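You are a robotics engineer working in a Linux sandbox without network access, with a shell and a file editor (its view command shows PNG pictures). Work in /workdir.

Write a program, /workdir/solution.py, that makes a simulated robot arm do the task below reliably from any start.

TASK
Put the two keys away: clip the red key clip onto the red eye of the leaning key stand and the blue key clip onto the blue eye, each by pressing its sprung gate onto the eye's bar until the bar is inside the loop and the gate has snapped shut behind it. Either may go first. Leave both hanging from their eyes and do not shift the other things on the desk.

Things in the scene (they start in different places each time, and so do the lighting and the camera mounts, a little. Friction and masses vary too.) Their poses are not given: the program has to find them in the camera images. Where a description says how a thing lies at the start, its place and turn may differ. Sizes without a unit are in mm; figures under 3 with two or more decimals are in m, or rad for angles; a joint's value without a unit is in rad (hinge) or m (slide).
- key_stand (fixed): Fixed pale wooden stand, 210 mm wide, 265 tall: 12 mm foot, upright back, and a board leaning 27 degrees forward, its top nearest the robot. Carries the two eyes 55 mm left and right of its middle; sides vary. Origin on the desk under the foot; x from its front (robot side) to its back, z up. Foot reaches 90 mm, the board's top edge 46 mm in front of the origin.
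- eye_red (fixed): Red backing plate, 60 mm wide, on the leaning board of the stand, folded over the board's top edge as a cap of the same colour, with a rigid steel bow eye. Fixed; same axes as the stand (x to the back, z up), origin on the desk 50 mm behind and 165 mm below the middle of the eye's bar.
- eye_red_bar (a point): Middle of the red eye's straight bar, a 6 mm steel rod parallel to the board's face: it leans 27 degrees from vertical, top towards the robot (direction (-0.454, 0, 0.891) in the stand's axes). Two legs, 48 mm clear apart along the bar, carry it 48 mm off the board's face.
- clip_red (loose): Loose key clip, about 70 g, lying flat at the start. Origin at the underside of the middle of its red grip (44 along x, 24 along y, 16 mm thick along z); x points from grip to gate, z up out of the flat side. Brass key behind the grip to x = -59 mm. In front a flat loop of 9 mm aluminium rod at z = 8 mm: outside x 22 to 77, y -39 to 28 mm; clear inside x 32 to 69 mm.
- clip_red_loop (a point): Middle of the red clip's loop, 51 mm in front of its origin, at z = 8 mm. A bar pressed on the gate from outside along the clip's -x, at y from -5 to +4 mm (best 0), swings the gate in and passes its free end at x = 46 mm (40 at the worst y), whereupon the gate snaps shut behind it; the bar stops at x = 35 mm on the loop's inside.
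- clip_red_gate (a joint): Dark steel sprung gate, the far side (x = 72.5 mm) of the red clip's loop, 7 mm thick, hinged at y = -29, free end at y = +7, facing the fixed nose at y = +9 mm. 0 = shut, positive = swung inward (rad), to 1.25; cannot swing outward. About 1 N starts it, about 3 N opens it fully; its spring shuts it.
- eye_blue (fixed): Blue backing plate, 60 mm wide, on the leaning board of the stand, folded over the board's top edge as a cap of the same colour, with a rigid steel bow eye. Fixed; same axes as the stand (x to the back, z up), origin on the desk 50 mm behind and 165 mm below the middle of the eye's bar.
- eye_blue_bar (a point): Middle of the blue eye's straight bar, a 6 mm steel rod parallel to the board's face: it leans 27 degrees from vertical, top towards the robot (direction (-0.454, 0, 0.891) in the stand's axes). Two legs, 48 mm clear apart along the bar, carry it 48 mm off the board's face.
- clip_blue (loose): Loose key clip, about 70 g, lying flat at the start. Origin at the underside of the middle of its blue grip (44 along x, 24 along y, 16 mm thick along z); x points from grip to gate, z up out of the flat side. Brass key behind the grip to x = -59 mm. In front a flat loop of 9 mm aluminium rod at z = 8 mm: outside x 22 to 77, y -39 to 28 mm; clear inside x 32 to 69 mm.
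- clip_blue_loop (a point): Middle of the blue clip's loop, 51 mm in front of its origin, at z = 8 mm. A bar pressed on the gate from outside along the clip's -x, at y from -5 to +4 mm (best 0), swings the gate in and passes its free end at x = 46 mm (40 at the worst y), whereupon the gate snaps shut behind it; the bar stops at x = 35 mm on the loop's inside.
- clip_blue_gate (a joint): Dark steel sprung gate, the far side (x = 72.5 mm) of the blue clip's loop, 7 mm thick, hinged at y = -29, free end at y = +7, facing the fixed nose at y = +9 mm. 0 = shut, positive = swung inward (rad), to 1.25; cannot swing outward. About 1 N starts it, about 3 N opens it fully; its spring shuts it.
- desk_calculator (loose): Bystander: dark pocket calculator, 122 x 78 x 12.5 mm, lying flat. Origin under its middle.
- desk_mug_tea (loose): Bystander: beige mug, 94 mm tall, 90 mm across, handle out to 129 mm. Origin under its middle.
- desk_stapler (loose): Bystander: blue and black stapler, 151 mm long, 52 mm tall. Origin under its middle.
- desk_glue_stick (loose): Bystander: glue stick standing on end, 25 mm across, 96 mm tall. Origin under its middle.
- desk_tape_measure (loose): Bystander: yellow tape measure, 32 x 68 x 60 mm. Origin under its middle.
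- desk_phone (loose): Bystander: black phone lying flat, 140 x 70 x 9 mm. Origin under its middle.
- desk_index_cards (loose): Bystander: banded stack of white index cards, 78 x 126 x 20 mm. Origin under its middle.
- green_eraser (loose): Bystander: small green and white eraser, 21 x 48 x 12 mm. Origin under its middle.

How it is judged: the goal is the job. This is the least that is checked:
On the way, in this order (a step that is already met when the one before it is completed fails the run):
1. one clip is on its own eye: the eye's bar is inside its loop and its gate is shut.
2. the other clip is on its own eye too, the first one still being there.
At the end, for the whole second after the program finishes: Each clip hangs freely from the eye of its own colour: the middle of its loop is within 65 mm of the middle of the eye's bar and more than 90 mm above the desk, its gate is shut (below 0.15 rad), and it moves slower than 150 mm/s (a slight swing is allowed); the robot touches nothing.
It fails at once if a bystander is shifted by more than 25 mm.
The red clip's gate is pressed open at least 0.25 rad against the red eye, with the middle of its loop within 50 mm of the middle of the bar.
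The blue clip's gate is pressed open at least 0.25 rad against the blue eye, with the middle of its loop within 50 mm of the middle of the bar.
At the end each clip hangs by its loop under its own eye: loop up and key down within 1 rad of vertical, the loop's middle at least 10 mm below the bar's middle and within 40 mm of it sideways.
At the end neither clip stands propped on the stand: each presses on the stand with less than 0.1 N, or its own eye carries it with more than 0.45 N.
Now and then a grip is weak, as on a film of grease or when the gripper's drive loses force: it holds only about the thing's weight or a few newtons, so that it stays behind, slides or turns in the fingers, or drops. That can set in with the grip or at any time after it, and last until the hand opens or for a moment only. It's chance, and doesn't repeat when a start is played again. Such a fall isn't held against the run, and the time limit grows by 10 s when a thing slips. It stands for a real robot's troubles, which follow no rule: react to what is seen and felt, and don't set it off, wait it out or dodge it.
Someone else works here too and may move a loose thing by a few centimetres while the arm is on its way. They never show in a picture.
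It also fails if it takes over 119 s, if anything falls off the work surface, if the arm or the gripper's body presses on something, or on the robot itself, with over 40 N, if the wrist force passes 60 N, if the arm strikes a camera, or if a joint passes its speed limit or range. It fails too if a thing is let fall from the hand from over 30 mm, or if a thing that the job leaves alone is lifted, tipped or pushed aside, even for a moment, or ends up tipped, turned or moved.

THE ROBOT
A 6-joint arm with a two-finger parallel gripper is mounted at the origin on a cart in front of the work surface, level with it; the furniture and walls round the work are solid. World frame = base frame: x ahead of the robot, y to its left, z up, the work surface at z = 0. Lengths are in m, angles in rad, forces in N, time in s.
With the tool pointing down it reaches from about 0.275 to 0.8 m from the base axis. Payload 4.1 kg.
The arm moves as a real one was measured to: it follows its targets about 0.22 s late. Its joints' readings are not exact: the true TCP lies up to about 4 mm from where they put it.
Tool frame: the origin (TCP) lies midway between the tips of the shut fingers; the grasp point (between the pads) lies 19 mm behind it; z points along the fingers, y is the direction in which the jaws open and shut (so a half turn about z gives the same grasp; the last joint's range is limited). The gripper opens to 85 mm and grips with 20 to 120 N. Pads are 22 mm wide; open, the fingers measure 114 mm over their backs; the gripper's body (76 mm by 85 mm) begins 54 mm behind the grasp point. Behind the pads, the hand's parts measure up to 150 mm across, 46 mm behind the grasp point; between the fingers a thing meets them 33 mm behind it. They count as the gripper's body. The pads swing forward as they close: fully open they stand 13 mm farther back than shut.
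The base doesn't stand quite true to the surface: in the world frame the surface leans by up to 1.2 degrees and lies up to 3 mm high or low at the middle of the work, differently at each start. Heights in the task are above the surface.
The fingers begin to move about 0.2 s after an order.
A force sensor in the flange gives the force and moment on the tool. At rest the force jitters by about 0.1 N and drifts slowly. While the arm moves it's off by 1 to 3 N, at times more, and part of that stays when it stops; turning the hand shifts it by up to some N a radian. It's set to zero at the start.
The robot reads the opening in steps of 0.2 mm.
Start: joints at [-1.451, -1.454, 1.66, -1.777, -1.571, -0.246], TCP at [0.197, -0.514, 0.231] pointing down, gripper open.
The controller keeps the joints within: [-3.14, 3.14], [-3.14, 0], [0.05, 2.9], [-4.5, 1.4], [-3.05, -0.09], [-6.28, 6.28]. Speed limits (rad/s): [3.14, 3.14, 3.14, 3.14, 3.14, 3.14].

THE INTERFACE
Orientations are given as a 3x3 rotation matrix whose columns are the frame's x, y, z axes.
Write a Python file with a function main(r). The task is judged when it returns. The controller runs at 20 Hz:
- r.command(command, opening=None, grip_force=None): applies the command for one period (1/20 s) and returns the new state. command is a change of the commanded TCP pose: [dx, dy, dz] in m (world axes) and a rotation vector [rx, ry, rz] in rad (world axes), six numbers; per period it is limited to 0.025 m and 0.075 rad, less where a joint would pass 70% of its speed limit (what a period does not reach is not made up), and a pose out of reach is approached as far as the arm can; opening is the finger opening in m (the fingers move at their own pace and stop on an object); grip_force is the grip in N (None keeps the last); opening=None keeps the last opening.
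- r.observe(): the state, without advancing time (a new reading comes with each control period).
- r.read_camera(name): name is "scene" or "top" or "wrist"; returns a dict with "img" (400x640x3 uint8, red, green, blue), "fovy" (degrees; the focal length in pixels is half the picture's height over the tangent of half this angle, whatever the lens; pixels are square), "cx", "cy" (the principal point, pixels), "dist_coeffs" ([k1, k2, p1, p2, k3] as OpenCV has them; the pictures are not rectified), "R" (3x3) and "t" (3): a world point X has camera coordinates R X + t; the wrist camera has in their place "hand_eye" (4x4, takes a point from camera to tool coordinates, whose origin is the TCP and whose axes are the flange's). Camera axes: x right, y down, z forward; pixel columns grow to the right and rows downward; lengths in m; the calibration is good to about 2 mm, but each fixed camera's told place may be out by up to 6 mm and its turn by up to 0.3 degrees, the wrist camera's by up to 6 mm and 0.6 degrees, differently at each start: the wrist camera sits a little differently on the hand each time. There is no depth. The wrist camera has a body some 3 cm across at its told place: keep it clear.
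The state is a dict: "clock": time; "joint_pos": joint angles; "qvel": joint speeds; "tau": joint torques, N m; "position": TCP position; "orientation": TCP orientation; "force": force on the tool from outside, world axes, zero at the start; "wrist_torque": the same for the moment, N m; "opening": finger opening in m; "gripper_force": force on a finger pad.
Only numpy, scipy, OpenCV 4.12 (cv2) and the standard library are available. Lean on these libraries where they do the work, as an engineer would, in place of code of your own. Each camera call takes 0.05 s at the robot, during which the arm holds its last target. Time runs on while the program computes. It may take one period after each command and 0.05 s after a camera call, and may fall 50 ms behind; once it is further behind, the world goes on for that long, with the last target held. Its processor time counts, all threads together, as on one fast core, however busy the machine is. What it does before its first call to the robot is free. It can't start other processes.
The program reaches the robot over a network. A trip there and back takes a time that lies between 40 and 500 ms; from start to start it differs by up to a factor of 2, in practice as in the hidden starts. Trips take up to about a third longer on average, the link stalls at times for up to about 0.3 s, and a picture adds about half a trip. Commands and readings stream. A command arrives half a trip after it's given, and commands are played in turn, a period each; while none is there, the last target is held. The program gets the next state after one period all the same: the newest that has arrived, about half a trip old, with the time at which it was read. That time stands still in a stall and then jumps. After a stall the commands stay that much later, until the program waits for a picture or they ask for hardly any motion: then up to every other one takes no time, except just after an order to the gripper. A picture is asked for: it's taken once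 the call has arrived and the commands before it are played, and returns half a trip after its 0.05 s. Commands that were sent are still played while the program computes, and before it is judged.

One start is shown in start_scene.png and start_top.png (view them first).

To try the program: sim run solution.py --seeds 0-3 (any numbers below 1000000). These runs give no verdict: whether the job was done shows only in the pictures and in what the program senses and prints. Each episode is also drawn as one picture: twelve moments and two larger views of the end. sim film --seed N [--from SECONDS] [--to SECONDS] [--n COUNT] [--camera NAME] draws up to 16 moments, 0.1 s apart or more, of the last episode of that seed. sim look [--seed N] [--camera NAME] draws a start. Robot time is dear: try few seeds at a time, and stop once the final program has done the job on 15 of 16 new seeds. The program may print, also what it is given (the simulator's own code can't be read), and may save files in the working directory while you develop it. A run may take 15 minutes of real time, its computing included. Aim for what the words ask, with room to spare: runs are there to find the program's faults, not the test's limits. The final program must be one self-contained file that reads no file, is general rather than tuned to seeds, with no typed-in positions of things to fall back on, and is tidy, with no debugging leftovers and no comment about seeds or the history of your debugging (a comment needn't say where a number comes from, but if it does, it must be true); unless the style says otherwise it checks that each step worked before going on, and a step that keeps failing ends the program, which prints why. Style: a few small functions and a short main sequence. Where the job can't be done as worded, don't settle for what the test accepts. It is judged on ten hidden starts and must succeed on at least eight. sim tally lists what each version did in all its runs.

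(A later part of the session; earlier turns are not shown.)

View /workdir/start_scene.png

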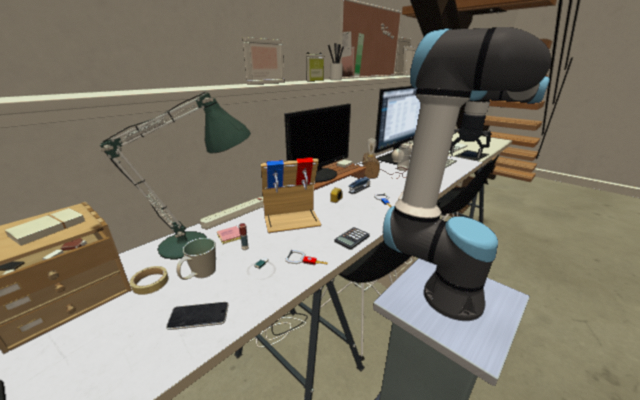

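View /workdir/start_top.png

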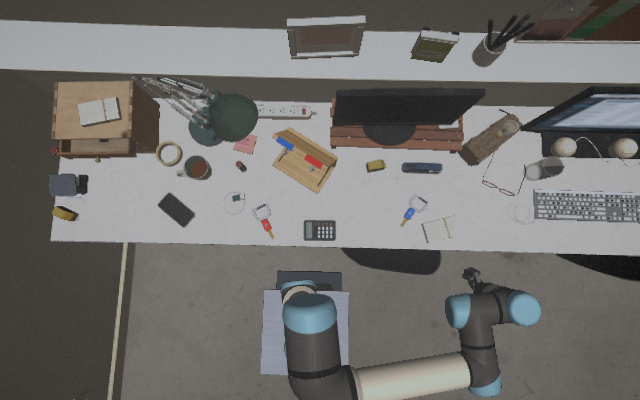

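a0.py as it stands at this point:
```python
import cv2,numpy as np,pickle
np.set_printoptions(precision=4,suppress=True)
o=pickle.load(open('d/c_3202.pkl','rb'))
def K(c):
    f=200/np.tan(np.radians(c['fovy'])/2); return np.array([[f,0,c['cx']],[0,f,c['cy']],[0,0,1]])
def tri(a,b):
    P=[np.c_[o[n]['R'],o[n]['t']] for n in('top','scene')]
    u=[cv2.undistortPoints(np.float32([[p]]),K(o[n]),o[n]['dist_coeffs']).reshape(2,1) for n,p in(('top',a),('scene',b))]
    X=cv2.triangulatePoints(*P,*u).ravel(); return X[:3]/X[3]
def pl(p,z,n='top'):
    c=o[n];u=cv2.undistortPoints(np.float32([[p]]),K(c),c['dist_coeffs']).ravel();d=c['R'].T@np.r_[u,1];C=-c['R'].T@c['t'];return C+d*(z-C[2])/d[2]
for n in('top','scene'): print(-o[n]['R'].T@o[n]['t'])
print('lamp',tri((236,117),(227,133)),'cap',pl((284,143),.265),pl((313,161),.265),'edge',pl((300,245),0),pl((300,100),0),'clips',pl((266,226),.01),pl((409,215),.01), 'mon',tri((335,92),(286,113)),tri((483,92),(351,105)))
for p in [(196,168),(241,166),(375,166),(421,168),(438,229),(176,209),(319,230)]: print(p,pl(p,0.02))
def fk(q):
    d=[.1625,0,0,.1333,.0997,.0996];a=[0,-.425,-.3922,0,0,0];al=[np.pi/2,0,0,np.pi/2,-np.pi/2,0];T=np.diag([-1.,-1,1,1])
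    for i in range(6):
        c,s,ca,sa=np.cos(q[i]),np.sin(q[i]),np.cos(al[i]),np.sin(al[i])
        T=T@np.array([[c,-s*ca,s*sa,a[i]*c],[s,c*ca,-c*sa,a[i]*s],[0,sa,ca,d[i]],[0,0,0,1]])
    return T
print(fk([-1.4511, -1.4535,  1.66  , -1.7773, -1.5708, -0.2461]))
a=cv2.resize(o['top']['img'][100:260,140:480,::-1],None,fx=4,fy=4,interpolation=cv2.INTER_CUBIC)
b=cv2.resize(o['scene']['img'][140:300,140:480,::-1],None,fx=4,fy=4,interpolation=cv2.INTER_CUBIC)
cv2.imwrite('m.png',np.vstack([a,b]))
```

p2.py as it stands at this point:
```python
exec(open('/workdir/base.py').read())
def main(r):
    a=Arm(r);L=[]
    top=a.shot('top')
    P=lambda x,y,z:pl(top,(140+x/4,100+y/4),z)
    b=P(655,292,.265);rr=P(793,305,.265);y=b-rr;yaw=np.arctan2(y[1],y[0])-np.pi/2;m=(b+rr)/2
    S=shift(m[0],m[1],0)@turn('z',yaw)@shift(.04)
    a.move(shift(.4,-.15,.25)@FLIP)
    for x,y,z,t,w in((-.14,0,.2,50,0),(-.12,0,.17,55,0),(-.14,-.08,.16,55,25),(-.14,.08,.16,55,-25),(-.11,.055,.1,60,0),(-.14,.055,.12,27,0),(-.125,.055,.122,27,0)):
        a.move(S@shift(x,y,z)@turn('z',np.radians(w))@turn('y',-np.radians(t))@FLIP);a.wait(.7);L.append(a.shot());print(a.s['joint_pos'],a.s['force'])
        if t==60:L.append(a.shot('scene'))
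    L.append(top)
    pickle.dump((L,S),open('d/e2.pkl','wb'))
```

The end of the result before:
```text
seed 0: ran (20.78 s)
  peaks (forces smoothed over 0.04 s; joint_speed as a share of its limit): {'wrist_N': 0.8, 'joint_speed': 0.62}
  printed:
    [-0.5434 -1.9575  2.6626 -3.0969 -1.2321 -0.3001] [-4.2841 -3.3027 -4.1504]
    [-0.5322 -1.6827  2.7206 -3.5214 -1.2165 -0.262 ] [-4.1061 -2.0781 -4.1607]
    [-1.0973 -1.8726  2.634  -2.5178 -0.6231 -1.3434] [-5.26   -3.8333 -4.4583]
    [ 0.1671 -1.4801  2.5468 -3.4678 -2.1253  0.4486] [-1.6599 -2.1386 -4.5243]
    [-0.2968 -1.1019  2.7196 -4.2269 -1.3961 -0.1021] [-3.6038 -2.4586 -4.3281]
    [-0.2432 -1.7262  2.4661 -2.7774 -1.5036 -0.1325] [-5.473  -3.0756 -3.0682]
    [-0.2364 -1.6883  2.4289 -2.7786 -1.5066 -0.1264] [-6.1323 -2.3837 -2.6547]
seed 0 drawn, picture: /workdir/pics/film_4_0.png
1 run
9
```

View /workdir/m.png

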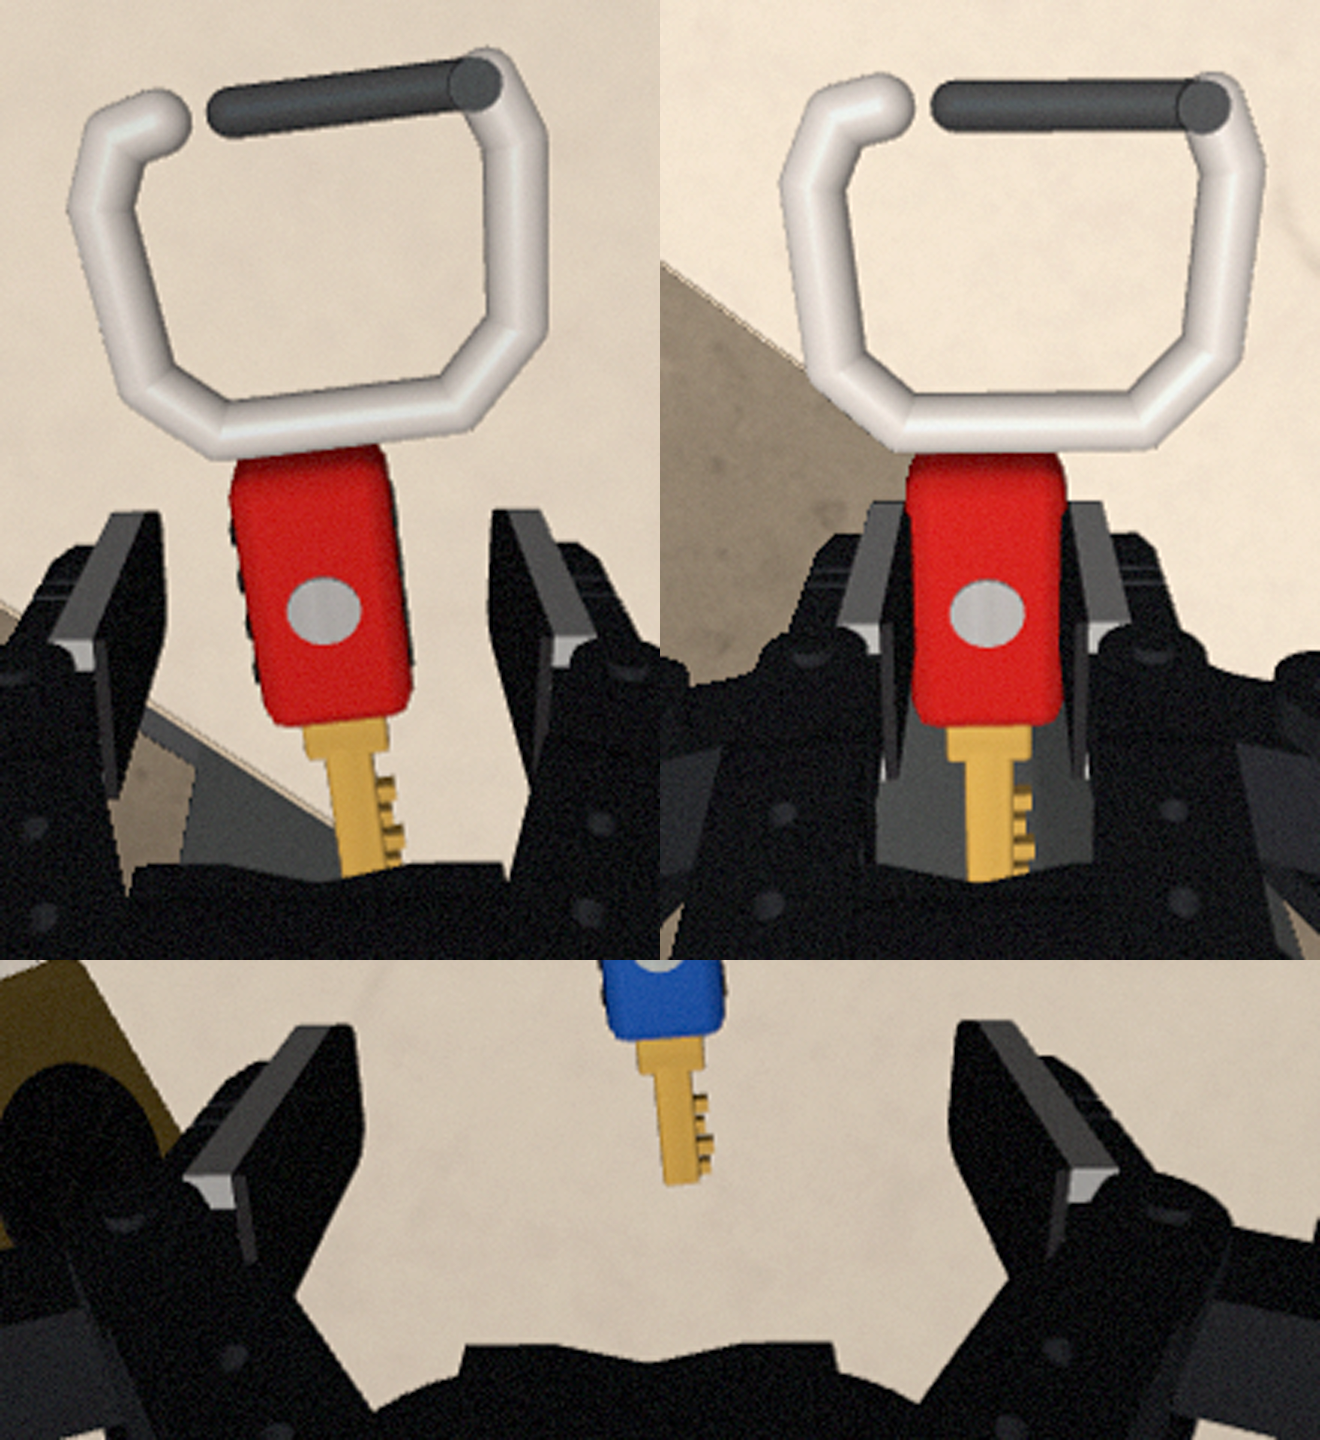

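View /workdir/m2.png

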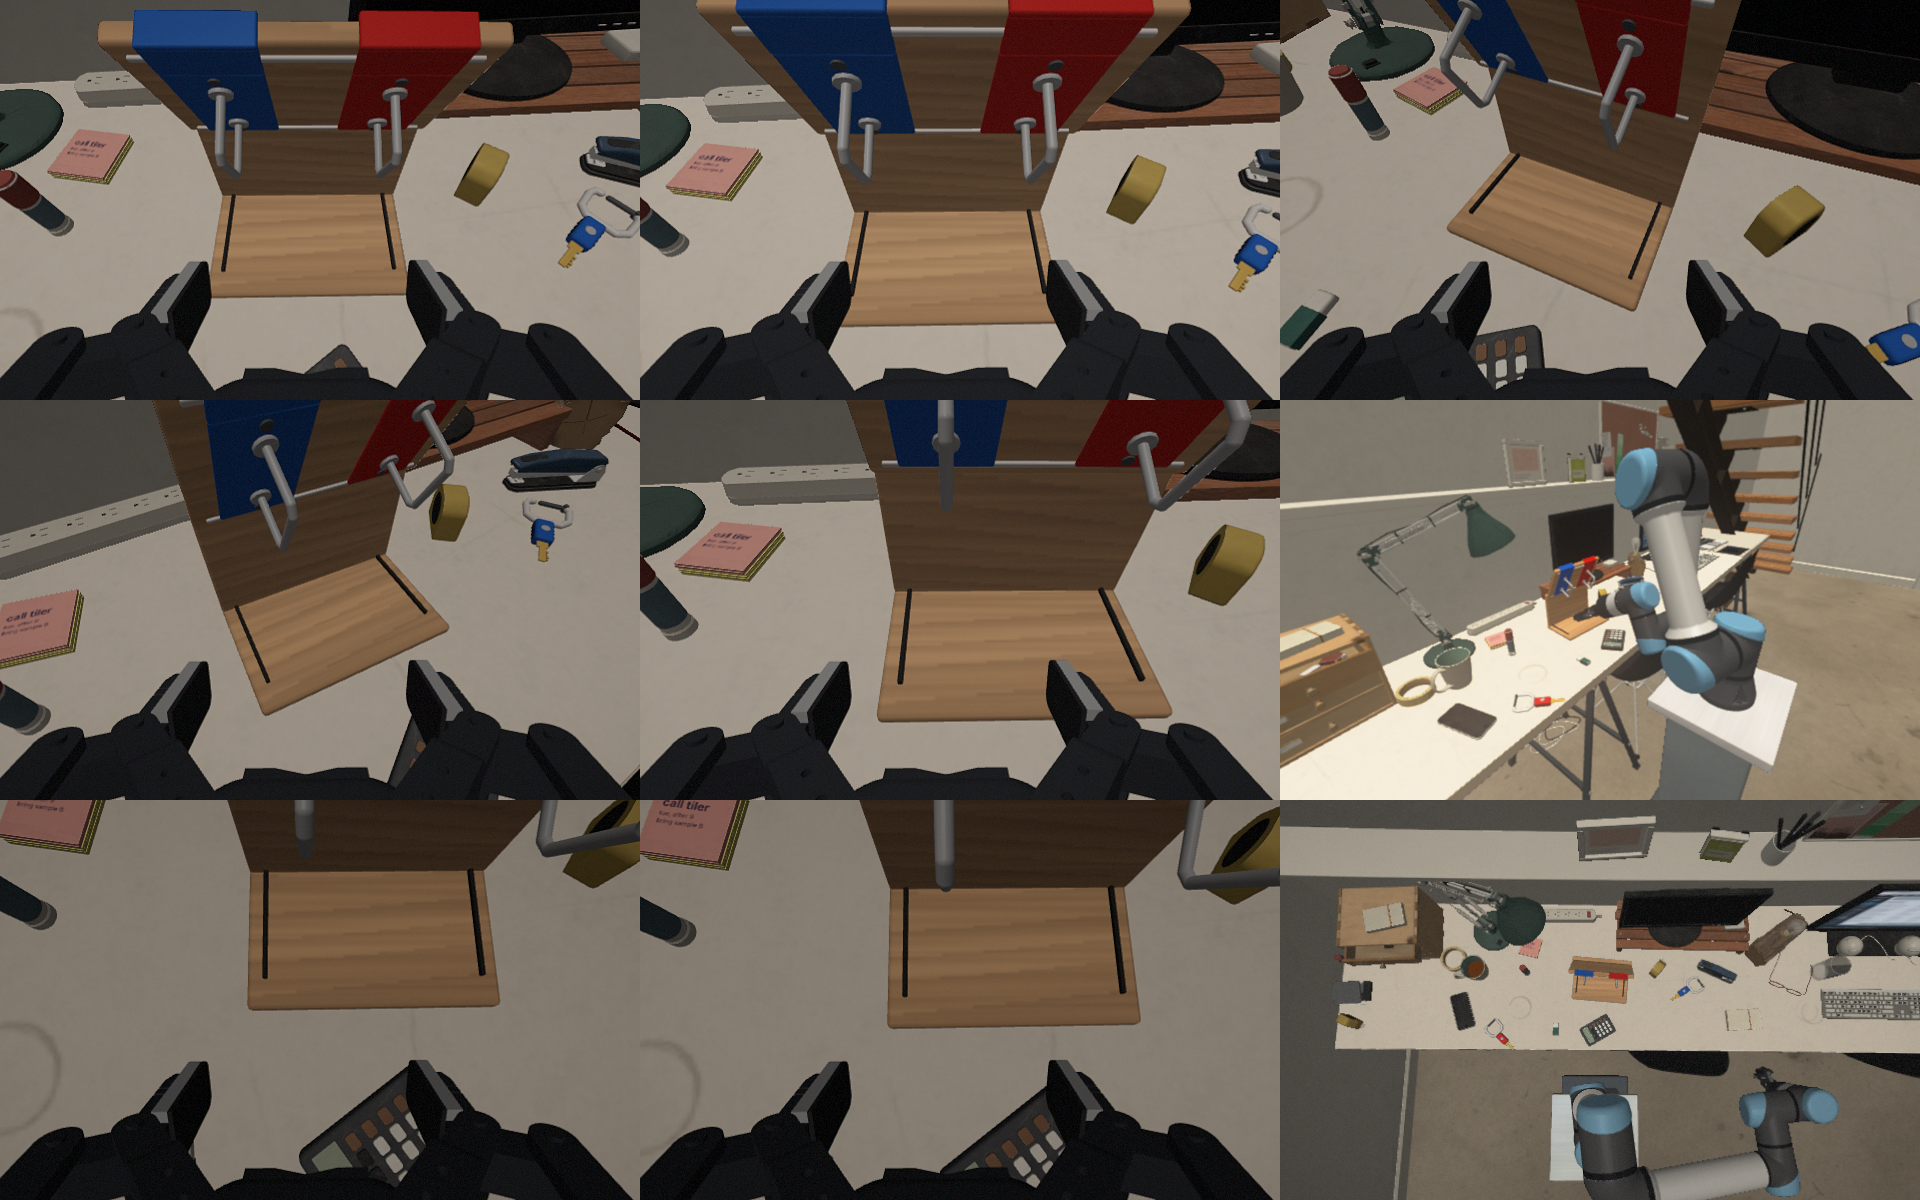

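```bash
cd /workdir; mkdir -p looks; time (for s in $(seq 10 49); do p=$(sim look --seed $s --camera top | sed 's/picture: //'); mv $p looks/$s.png; done); python3 -c "
import cv2,numpy as np
I=[cv2.imread(f'looks/{s}.png')[90:270,130:510] for s in range(10,50)]
cv2.imwrite('m.png',np.vstack([np.hstack(I[i:i+5]) for i in range(0,40,5)]))"
```

View /workdir/m.png

```text

real	4m34.625s
user	0m2.334s
sys	0m1.501s
```

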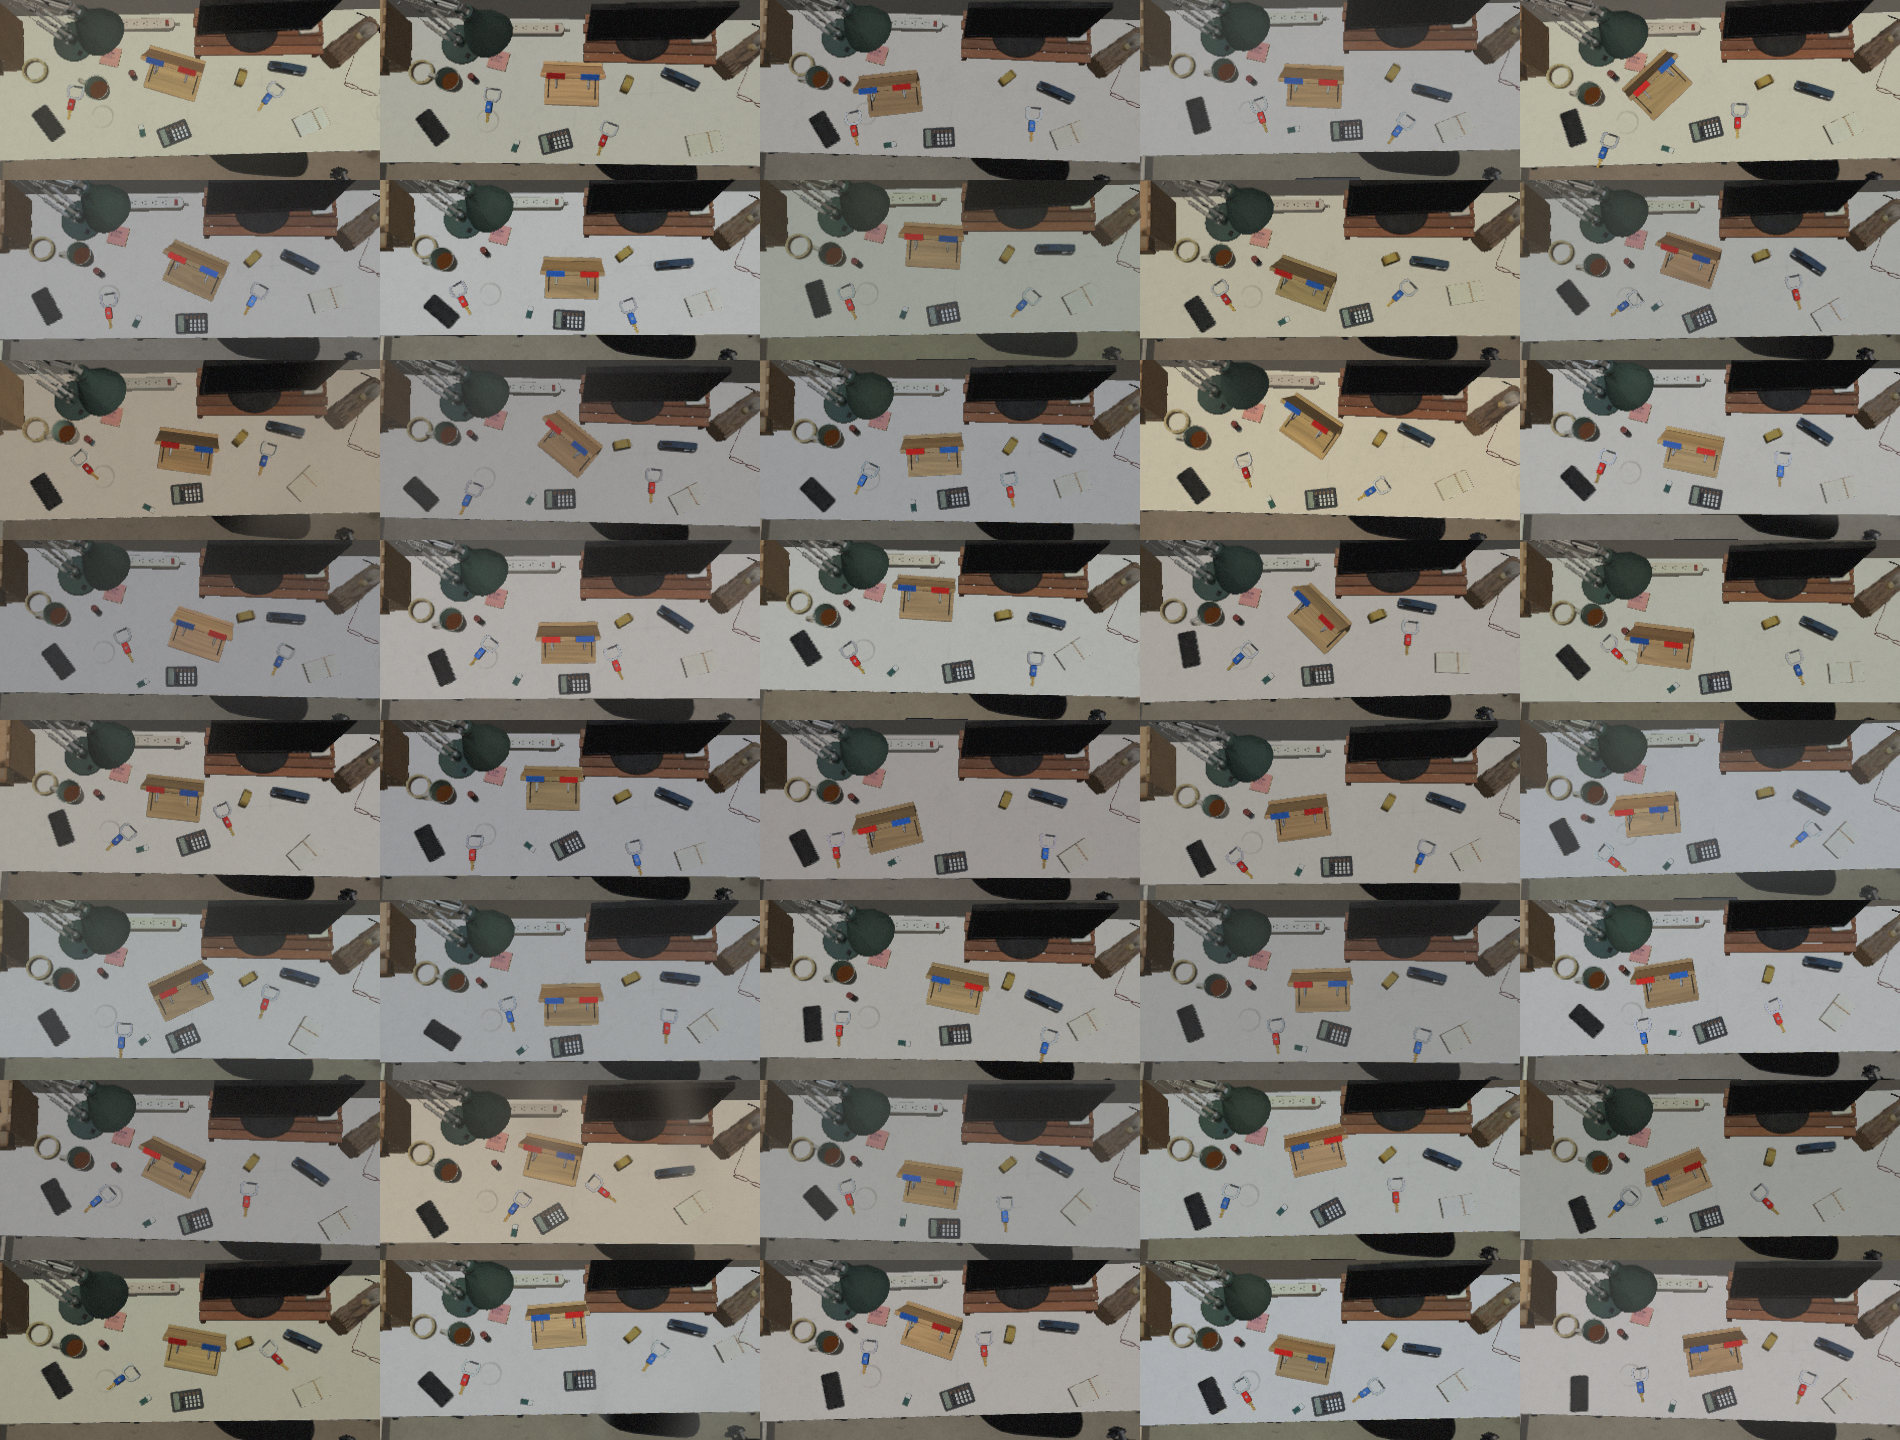

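```bash
cd /workdir; cat > a1.py <<'E'
exec(open('base.py').read())
top=pickle.load(open('d/c_3202.pkl','rb'))['top']
def tint(img,c):
    f=img.astype(np.float32);r,g,b=f[...,0],f[...,1],f[...,2];s=f.max(2)+20
    return (r-g-abs(g-b))/s if c=='red' else (b-r)/s
def blobs(img,c,th):
    t=cv2.GaussianBlur(tint(img,c),(0,0),.7)
    n,l,st,ce=cv2.connectedComponentsWithStats((t>th).astype(np.uint8))
    return [(ce[i],st[i,4],t[l==i].max(),img[l==i].max(1).mean()) for i in range(1,n) if st[i,4]>12 and 90<ce[i][1]<255 and 150<ce[i][0]<500]
out=[]
for s in range(10,50):
    img=cv2.imread(f'looks/{s}.png')[...,::-1]
    R=blobs(img,'red',.25);B=blobs(img,'blue',.25)
    print(s,[(int(b[1]),round(float(b[2]),2),int(b[3])) for b in R],[(int(b[1]),round(float(b[2]),2),int(b[3])) for b in B])
    best=min(((abs(np.linalg.norm(pl(top,a[0],.265)-pl(top,b[0],.265))-.11),a,b) for a in R for b in B if min(a[1],b[1])>50),key=lambda x:x[0])
    a,b=pl(top,best[1][0],.265),pl(top,best[2][0],.265);y=(a-b)*np.sign(a[1]-b[1]);yaw=np.arctan2(y[1],y[0])-np.pi/2
    S=shift(*((a+b)/2)[:2])@turn('z',yaw)@shift(.04);out.append(S);print('    ',round(best[0],4),S[:2,3],round(np.degrees(yaw)))
pickle.dump(out,open('d/stands.pkl','wb'))
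E
python3 a1.py
```

```text
10 [(107, 0.56, 155), (58, 0.53, 160)] [(91, 0.52, 138), (19, 0.28, 79), (26, 0.27, 79), (58, 0.54, 154)]
     0.0026 [0.653  0.0329] -16
11 [(112, 0.67, 125), (16, 0.34, 103), (66, 0.65, 140)] [(37, 0.32, 71), (99, 0.67, 126), (14, 0.27, 70), (70, 0.65, 136)]
     0.0011 [ 0.6217 -0.0266] -2
12 [(15, 0.35, 96), (115, 0.69, 144), (70, 0.63, 151)] [(107, 0.7, 138), (120, 0.33, 71), (63, 0.6, 158)]
     0.0025 [0.5809 0.1954] 7
13 [(113, 0.59, 165), (65, 0.55, 167)] [(106, 0.54, 146), (66, 0.54, 157)]
     0.0003 [0.6046 0.0427] -3
14 [(13, 0.31, 112), (126, 0.68, 180), (64, 0.67, 176)] [(108, 0.64, 154), (28, 0.29, 76), (43, 0.28, 79), (69, 0.64, 143)]
     0.0011 [0.6095 0.1893] 44
15 [(117, 0.59, 172), (69, 0.53, 165)] [(104, 0.58, 168), (68, 0.53, 176)]
     0.001 [ 0.5918 -0.0419] -24
16 [(16, 0.34, 106), (116, 0.68, 168), (67, 0.65, 173)] [(135, 0.35, 82), (108, 0.7, 156), (69, 0.65, 168)]
     0.0029 [ 0.5645 -0.0254] -1
17 [(111, 0.58, 151), (63, 0.54, 155)] [(92, 0.49, 116), (61, 0.49, 132)]
     0.0004 [0.6827 0.0419] -4
18 [(14, 0.3, 106), (106, 0.68, 142), (60, 0.63, 146)] [(22, 0.28, 73), (99, 0.65, 134), (60, 0.61, 141)]
     0.003 [0.5454 0.0675] -20
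19 [(107, 0.58, 145), (64, 0.62, 154)] [(93, 0.56, 128), (128, 0.34, 77), (58, 0.5, 135)]
     0.0028 [0.6293 0.0493] -18
20 [(25, 0.34, 98), (113, 0.67, 130), (67, 0.64, 129)] [(101, 0.66, 120), (49, 0.51, 120)]
     0.0016 [ 0.5867 -0.0128] -8
21 [(106, 0.56, 145), (62, 0.59, 151)] [(91, 0.51, 125), (90, 0.3, 72), (64, 0.52, 139)]
     0.0023 [ 0.609  -0.0315] -40
22 [(15, 0.34, 92), (113, 0.7, 159), (64, 0.59, 153)] [(149, 0.35, 70), (102, 0.68, 149), (73, 0.6, 152), (14, 0.29, 69)]
     0.003 [0.5756 0.0425] 3
23 [(112, 0.69, 157), (19, 0.33, 102), (64, 0.67, 147)] [(98, 0.67, 147), (16, 0.27, 76), (57, 0.63, 146)]
     0.0019 [0.6765 0.0369] -35
24 [(13, 0.31, 108), (110, 0.65, 184), (66, 0.63, 173)] [(145, 0.34, 79), (102, 0.61, 162), (68, 0.61, 178)]
     0.0003 [0.5825 0.0424] -11
25 [(108, 0.54, 138), (63, 0.56, 149)] [(81, 0.45, 111), (58, 0.51, 125)]
     0.0022 [ 0.5761 -0.0651] -18
26 [(14, 0.31, 106), (114, 0.63, 182), (65, 0.57, 176)] [(105, 0.59, 158), (65, 0.58, 163)]
     0.003 [ 0.548  -0.0098] 2
27 [(113, 0.7, 157), (15, 0.34, 103), (68, 0.67, 164)] [(102, 0.69, 136), (122, 0.35, 79), (64, 0.63, 148), (14, 0.28, 77)]
     0.0022 [0.7115 0.0665] -4
28 [(21, 0.35, 97), (115, 0.72, 146), (64, 0.63, 162)] [(99, 0.68, 127), (95, 0.32, 72), (71, 0.65, 133)]
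     0.001 [0.6303 0.0061] -45
29 [(15, 0.33, 103), (120, 0.7, 164), (67, 0.7, 166)] [(104, 0.33, 75), (107, 0.67, 127), (66, 0.61, 135)]
     0.0015 [0.5361 0.1479] -7
30 [(110, 0.57, 138), (59, 0.61, 151)] [(95, 0.56, 124), (96, 0.31, 74), (62, 0.54, 131)]
     0.0016 [0.6383 0.0365] -6
31 [(109, 0.71, 154), (19, 0.35, 88), (71, 0.59, 148)] [(107, 0.67, 132), (128, 0.37, 71), (15, 0.3, 68), (69, 0.59, 153)]
     0.0012 [0.6777 0.0407] -2
32 [(19, 0.34, 91), (124, 0.7, 157), (73, 0.65, 150)] [(115, 0.32, 67), (107, 0.7, 151), (67, 0.66, 150)]
     0.0011 [0.5257 0.2005] 13
33 [(115, 0.67, 137), (19, 0.34, 92), (68, 0.65, 137)] [(108, 0.32, 69), (107, 0.69, 135), (70, 0.66, 133)]
     0.0019 [0.566  0.0943] 8
34 [(111, 0.57, 172), (63, 0.52, 169)] [(101, 0.51, 154), (70, 0.52, 168)]
     0.0007 [0.5741 0.2044] 5
35 [(107, 0.52, 153), (59, 0.53, 157)] [(98, 0.51, 147), (65, 0.51, 155)]
     0.0016 [0.5876 0.0184] 25
36 [(113, 0.61, 169), (63, 0.57, 160)] [(13, 0.27, 81), (104, 0.58, 153), (68, 0.58, 154)]
     0.0012 [ 0.5446 -0.0193] 2
37 [(115, 0.7, 170), (15, 0.34, 97), (63, 0.59, 165)] [(106, 0.69, 148), (126, 0.32, 73), (73, 0.65, 150)]
     0.0021 [ 0.5983 -0.048 ] -12
38 [(111, 0.59, 150), (67, 0.56, 147)] [(105, 0.58, 144), (70, 0.58, 147)]
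     0.0013 [0.5965 0.0157] 2
39 [(15, 0.34, 103), (119, 0.66, 177), (68, 0.59, 175)] [(151, 0.36, 80), (106, 0.68, 169), (14, 0.29, 78), (71, 0.65, 167)]
     0.0024 [0.6166 0.143 ] 10
40 [(116, 0.63, 156), (66, 0.55, 152)] [(100, 0.57, 130), (66, 0.54, 141)]
     0.0005 [0.604  0.0386] -26
41 [(93, 0.42, 154), (61, 0.55, 169)] [(66, 0.37, 132), (56, 0.52, 149)]
     0.002 [0.6347 0.041 ] -12
42 [(113, 0.57, 165), (62, 0.49, 159)] [(104, 0.55, 153), (64, 0.55, 166)]
     0.0019 [0.5436 0.0454] -9
43 [(117, 0.7, 171), (16, 0.33, 98), (61, 0.6, 168)] [(100, 0.65, 143), (135, 0.36, 78), (69, 0.61, 144), (19, 0.3, 75)]
     0.0016 [0.6631 0.0354] 13
44 [(13, 0.33, 90), (112, 0.66, 125), (64, 0.66, 134)] [(113, 0.35, 67), (98, 0.65, 106), (66, 0.64, 112)]
     0.0011 [0.5633 0.1044] 23
45 [(106, 0.67, 118), (13, 0.31, 98), (61, 0.67, 132)] [(23, 0.29, 65), (100, 0.66, 101), (62, 0.64, 113)]
     0.0011 [ 0.5948 -0.0373] -11
46 [(120, 0.69, 170), (21, 0.33, 98), (67, 0.64, 165)] [(108, 0.68, 158), (137, 0.35, 79), (70, 0.64, 160), (15, 0.28, 76)]
     0.0004 [0.6884 0.0274] 5
47 [(19, 0.34, 94), (118, 0.67, 146), (65, 0.61, 159)] [(106, 0.69, 142), (126, 0.33, 73), (67, 0.64, 147)]
     0.0007 [0.6648 0.0508] -18
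48 [(16, 0.34, 103), (114, 0.71, 172), (69, 0.66, 170)] [(139, 0.39, 83), (98, 0.66, 135), (68, 0.6, 156), (19, 0.32, 80)]
     0.0017 [0.5587 0.0706] -11
49 [(114, 0.61, 169), (66, 0.58, 169)] [(102, 0.56, 155), (61, 0.54, 160)]
     0.0008 [ 0.5886 -0.0296] 9
```

```bash
cd /workdir; cat > kin.py <<'E'
exec(open('/workdir/base.py').read())
D1,A2,A3,D4,D5,D6=.1625,.425,.3922,.1333,.0997,.2729
def frames(q):
    d=[.1625,0,0,.1333,.0997,.2729];a=[0,-.425,-.3922,0,0,0];al=[np.pi/2,0,0,np.pi/2,-np.pi/2,0];T=np.diag([-1.,-1,1,1]);F=[T]
    for i in range(6):
        T=T@turn('z',q[i])@shift(a[i],0,d[i])@turn('x',al[i]);F.append(T)
    F[-1]=F[-1]@turn('z',-np.pi/2)
    return F
def ik(T):
    x,y,z,p=T[:3].T
    c=p-D6*z
    q1=np.arctan2(c[1],c[0])-np.arcsin(D4/np.hypot(c[0],c[1]))
    out=np.array([np.cos(q1),np.sin(q1),0]);side=np.array([-np.sin(q1),np.cos(q1),0])
    q5=-np.arccos(z@side)
    link=np.cross(z,side);link/=np.linalg.norm(link)
    w=c-D5*link
    u,v=w@out,w[2]-D1
    q3=np.arccos((u*u+v*v-A2**2-A3**2)/(2*A2*A3))
    q2=-np.arctan2(v,u)-np.arctan2(A3*np.sin(q3),A2+A3*np.cos(q3))
    q4=-np.pi/2-np.arctan2(link[2],link@out)-q2-q3
    q6=np.arctan2(x@link,-(y@link))-np.pi/2
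    return np.array([q1,q2,q3,q4,q5,q6])
def clear(q):
    F=frames(q);P=[f[:3,3] for f in F];s=F[1][:3,2];zt=F[6][:3,2];l=F[4][:3,2]
    seg=lambda a,b:np.linspace(a,b,25)
    base=[(seg([0,0,0],[0,0,.18]),.07),(seg(P[1],P[1]+.16*s),.06),(seg(P[1]+.138*s,P[2]+.138*s),.05)]
    wr=[(seg(P[3]-.02*s,P[3]+.127*s),.042),(seg(P[4]-.02*l,P[5]+.01*l),.042),(seg(P[5]-.02*zt,P[5]+.2*zt),.042)]
    m=min(np.linalg.norm(a[:,None]-b,axis=2).min()-r-t for a,r in base for b,t in wr)
    fore=seg(P[2],P[3]);cam=(F[6]@[.071,0,-.141,1])[:3]
    return m,min(np.linalg.norm(fore-cam,axis=1).min()-.06,np.linalg.norm(fore[:,None]-seg(P[5],P[5]+.2*zt),axis=2).min()-.082),min(P[3][2],P[4][2])-.06
if __name__=='__main__':
  q=np.array([-1.0973,-1.8726,2.634,-2.5178,-0.6231,-1.3434]);print(ik(frames(q)[-1]),frames([-1.4511, -1.4535,  1.66  , -1.7773, -1.5708, -0.2461])[-1])
  for S in pickle.load(open('d/stands.pkl','rb')):
    row=[]
    for y in(-.055,.055):
        best=0
        for t in range(27,61):
            T=S@shift(-.041,y,.153)@turn('y',-np.radians(t))@shift(-.0725,0,-.004)@FLIP@shift(z=-.02)
            q=ik(T)
            if not(q[2]<2.8 and q[3]>-4.35 and min(clear(q))>.02):break
            best=(t,q.round(2)[1:5],np.round(clear(q),3))
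        row.append(best)
    q=ik(S@shift(-.14,0,.2)@turn('y',-np.radians(50))@FLIP)
    print(S[:2,3].round(2),round(np.degrees(np.arctan2(S[1,0],S[0,0]))),*row[0],'|',*row[1],'| look',q[2:5].round(2),np.round(clear(q),3))
E
python3 kin.py
```

```text
[-1.0973 -1.8726  2.634  -2.5178 -0.6231  1.3434] [[ 0.3577 -0.9338 -0.      0.196 ]
 [-0.9338 -0.3577 -0.     -0.5136]
 [ 0.      0.     -1.      0.2313]
 [ 0.      0.      0.      1.    ]]
[0.65 0.03] -16 60 [-1.08  2.51 -4.05 -1.65] [0.122 0.065 0.088] | 60 [-1.04  2.34 -3.88 -1.92] [0.174 0.07  0.09 ] | look [ 2.43 -3.24 -1.79] [0.151 0.082 0.24 ]
[ 0.62 -0.03] -2 60 [-1.12  2.63 -4.01 -1.01] [0.098 0.066 0.094] | 60 [-1.1   2.61 -4.11 -1.32] [0.094 0.063 0.089] | look [ 2.6  -3.12 -1.17] [0.093 0.084 0.244]
[0.58 0.2 ] 7 60 [-1.1   2.66 -4.17 -1.36] [0.077 0.061 0.089] | 60 [-1.08  2.53 -4.06 -1.71] [0.118 0.064 0.089] | look [ 2.58 -3.23 -1.55] [0.101 0.084 0.239]
[0.6  0.04] -3 60 [-1.11  2.69 -4.15 -1.18] [0.073 0.062 0.091] | 60 [-1.09  2.6  -4.12 -1.55] [0.095 0.062 0.088] | look [ 2.62 -3.18 -1.37] [0.085 0.084 0.24 ]
[0.61 0.19] 44 60 [-1.18  2.37 -3.22 -0.59] [0.17  0.084 0.13 ] | 60 [-1.23  2.59 -3.51 -0.64] [0.103 0.08  0.12 ] | look [ 2.38 -2.53 -0.74] [0.158 0.084 0.285]
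[ 0.59 -0.04] -24 60 [-1.1   2.68 -4.2  -1.61] [0.067 0.06  0.088] | 60 [-1.08  2.49 -3.98 -1.94] [0.135 0.067 0.091] | look [ 2.56 -3.21 -1.78] [0.107 0.082 0.24 ]
[ 0.56 -0.03] -1 60 [-1.15  2.8  -4.06 -0.86] [0.029 0.064 0.1  ] | 60 [-1.09  2.79 -4.27 -1.21] [0.034 0.058 0.09 ] | look [ 2.72 -2.84 -1.03] [0.049 0.084 0.249]
[0.68 0.04] -4 60 [-1.07  2.46 -3.99 -1.31] [0.141 0.067 0.089] | 60 [-1.04  2.38 -3.96 -1.59] [0.158 0.068 0.088] | look [ 2.44 -3.26 -1.45] [0.149 0.084 0.239]
[0.55 0.07] -20 60 [-1.1   2.75 -4.25 -1.84] [0.047 0.059 0.089] | 60 [-1.1   2.5  -3.91 -2.15] [0.138 0.065 0.095] | look [ 2.57 -3.12 -2.  ] [0.102 0.075 0.245]
[0.63 0.05] -18 60 [-1.09  2.56 -4.08 -1.75] [0.11  0.064 0.089] | 60 [-1.05  2.36 -3.86 -2.01] [0.174 0.07  0.092] | look [ 2.45 -3.22 -1.87] [0.145 0.08  0.242]
[ 0.59 -0.01] -8 60 [-1.11  2.75 -4.2  -1.14] [0.052 0.06  0.091] | 60 [-1.1   2.65 -4.17 -1.53] [0.078 0.061 0.088] | look [ 2.67 -3.13 -1.34] [0.07  0.084 0.24 ]
[ 0.61 -0.03] -40 60 [-1.1   2.49 -3.88 -2.17] [0.143 0.064 0.095] | 60 [-1.03  2.23 -3.58 -2.32] [0.215 0.057 0.102] | look [ 2.32 -3.   -2.19] [0.179 0.065 0.254]
[0.58 0.04] 3 60 [-1.13  2.77 -4.12 -0.96] [0.042 0.062 0.096] | 60 [-1.1   2.73 -4.23 -1.33] [0.053 0.059 0.089] | look [ 2.7  -2.99 -1.14] [0.058 0.084 0.245]
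[0.68 0.04] -35 60 [-1.04  2.31 -3.75 -2.18] [0.195 0.066 0.096] | 60 [-0.95  2.04 -3.49 -2.31] [0.255 0.058 0.101] | look [ 2.16 -2.99 -2.18] [0.221 0.066 0.254]
[0.58 0.04] -11 60 [-1.09  2.73 -4.25 -1.45] [0.049 0.059 0.089] | 60 [-1.09  2.56 -4.07 -1.83] [0.11  0.064 0.089] | look [ 2.62 -3.2  -1.65] [0.087 0.084 0.239]
[ 0.58 -0.07] -18 60 [-1.09  2.76 -4.27 -1.31] [0.042 0.058 0.089] | 60 [-1.09  2.61 -4.13 -1.72] [0.091 0.062 0.089] | look [ 2.65 -3.18 -1.53] [0.075 0.084 0.239]
[ 0.55 -0.01] 2 51 [-1.56  2.8  -3.47 -0.92] [0.022 0.081 0.157] | 49 [-1.55  2.8  -3.62 -1.23] [0.024 0.078 0.156] | look [ 2.74 -2.67 -0.96] [0.039 0.084 0.254]
[0.71 0.07] -4 60 [-1.04  2.37 -3.94 -1.4 ] [0.162 0.069 0.089] | 60 [-1.01  2.28 -3.88 -1.66] [0.183 0.07  0.088] | look [ 2.35 -3.27 -1.54] [0.175 0.084 0.239]
[0.63 0.01] -45 60 [-1.08  2.35 -3.62 -2.36] [0.182 0.055 0.104] | 60 [-0.99  2.06 -3.32 -2.44] [0.248 0.049 0.112] | look [ 2.15 -2.81 -2.31] [0.219 0.058 0.266]
[0.54 0.15] -7 60 [-1.08  2.77 -4.3  -1.67] [0.034 0.057 0.088] | 60 [-1.1   2.55 -4.   -2.03] [0.121 0.065 0.092] | look [ 2.61 -3.16 -1.86] [0.089 0.08  0.241]
[0.64 0.04] -6 60 [-1.09  2.59 -4.09 -1.33] [0.102 0.063 0.089] | 60 [-1.07  2.48 -4.03 -1.65] [0.131 0.066 0.088] | look [ 2.53 -3.25 -1.5 ] [0.117 0.084 0.239]
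[0.68 0.04] -2 60 [-1.07  2.47 -3.98 -1.25] [0.139 0.067 0.09 ] | 60 [-1.05  2.41 -3.98 -1.53] [0.15  0.067 0.088] | look [ 2.46 -3.25 -1.4 ] [0.142 0.084 0.24 ]
[0.53 0.2 ] 13 52 [-1.43  2.8  -3.78 -1.18] [0.026 0.074 0.139] | 60 [-1.09  2.71 -4.23 -1.55] [0.057 0.059 0.088] | look [ 2.71 -3.06 -1.33] [0.052 0.084 0.241]
[0.57 0.09] 8 60 [-1.13  2.78 -4.14 -0.96] [0.038 0.062 0.096] | 60 [-1.1   2.74 -4.24 -1.33] [0.05  0.059 0.089] | look [ 2.7  -2.98 -1.14] [0.055 0.084 0.245]
[0.57 0.2 ] 5 60 [-1.1   2.66 -4.18 -1.44] [0.075 0.061 0.089] | 60 [-1.08  2.51 -4.03 -1.79] [0.125 0.065 0.089] | look [ 2.57 -3.23 -1.63] [0.104 0.084 0.239]
[0.59 0.02] 25 60 [-1.28  2.55 -3.26 -0.58] [0.113 0.084 0.134] | 60 [-1.29  2.76 -3.61 -0.64] [0.039 0.078 0.121] | look [ 2.51 -2.4  -0.73] [0.118 0.084 0.289]
[ 0.54 -0.02] 2 50 [-1.61  2.79 -3.37 -0.91] [0.025 0.083 0.165] | 47 [-1.64  2.79 -3.47 -1.21] [0.025 0.081 0.169] | look [ 2.74 -2.59 -0.92] [0.04  0.084 0.257]
[ 0.6  -0.05] -12 60 [-1.11  2.7  -4.17 -1.19] [0.067 0.061 0.091] | 60 [-1.09  2.61 -4.13 -1.56] [0.092 0.062 0.088] | look [ 2.63 -3.17 -1.38] [0.081 0.084 0.24 ]
[0.6  0.02] 2 60 [-1.13  2.7  -4.06 -0.97] [0.068 0.065 0.096] | 60 [-1.1   2.68 -4.18 -1.3 ] [0.07  0.061 0.089] | look [ 2.66 -3.04 -1.14] [0.072 0.084 0.245]
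[0.62 0.14] 10 60 [-1.11  2.6  -4.05 -1.14] [0.103 0.065 0.091] | 60 [-1.09  2.55 -4.08 -1.45] [0.11  0.064 0.089] | look [ 2.57 -3.19 -1.3 ] [0.103 0.084 0.241]
[0.6  0.04] -26 60 [-1.1   2.57 -4.05 -1.96] [0.111 0.065 0.091] | 60 [-1.05  2.33 -3.77 -2.18] [0.189 0.066 0.096] | look [ 2.43 -3.13 -2.05] [0.15  0.073 0.247]
[0.63 0.04] -12 60 [-1.09  2.58 -4.11 -1.53] [0.101 0.063 0.088] | 60 [-1.06  2.42 -3.96 -1.84] [0.151 0.068 0.089] | look [ 2.5  -3.25 -1.69] [0.129 0.084 0.239]
[0.54 0.05] -9 47 [-1.62  2.8  -3.54 -1.36] [0.024 0.08  0.166] | 60 [-1.1   2.69 -4.2  -1.76] [0.067 0.06  0.089] | look [ 2.71 -3.1  -1.54] [0.052 0.084 0.239]
[0.66 0.04] 13 60 [-1.1   2.45 -3.77 -0.86] [0.152 0.074 0.1  ] | 60 [-1.1   2.53 -3.96 -1.06] [0.13  0.068 0.093] | look [ 2.48 -3.04 -1.  ] [0.132 0.084 0.251]
[0.56 0.1 ] 23 60 [-1.24  2.7  -3.67 -0.67] [0.062 0.077 0.115] | 54 [-1.41  2.8  -3.7  -0.93] [0.025 0.076 0.136] | look [ 2.65 -2.58 -0.81] [0.075 0.084 0.269]
[ 0.59 -0.04] -11 60 [-1.11  2.72 -4.18 -1.18] [0.063 0.061 0.091] | 60 [-1.09  2.62 -4.15 -1.55] [0.088 0.062 0.088] | look [ 2.64 -3.16 -1.37] [0.078 0.084 0.24 ]
[0.69 0.03] 5 60 [-1.07  2.42 -3.88 -1.06] [0.161 0.07  0.093] | 60 [-1.06  2.43 -3.97 -1.3 ] [0.147 0.068 0.089] | look [ 2.44 -3.19 -1.2 ] [0.146 0.084 0.243]
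[0.66 0.05] -18 60 [-1.07  2.46 -4.   -1.76] [0.139 0.067 0.089] | 60 [-1.02  2.27 -3.81 -2.  ] [0.194 0.072 0.091] | look [ 2.37 -3.22 -1.87] [0.17  0.08  0.242]
[0.56 0.07] -11 60 [-1.08  2.78 -4.32 -1.52] [0.03  0.057 0.088] | 60 [-1.1   2.58 -4.07 -1.91] [0.106 0.064 0.09 ] | look [ 2.64 -3.18 -1.73] [0.08  0.083 0.24 ]
[ 0.59 -0.03] 9 60 [-1.21  2.66 -3.72 -0.71] [0.081 0.075 0.111] | 60 [-1.15  2.76 -4.07 -0.9 ] [0.044 0.064 0.098] | look [ 2.63 -2.72 -0.85] [0.081 0.084 0.263]
```

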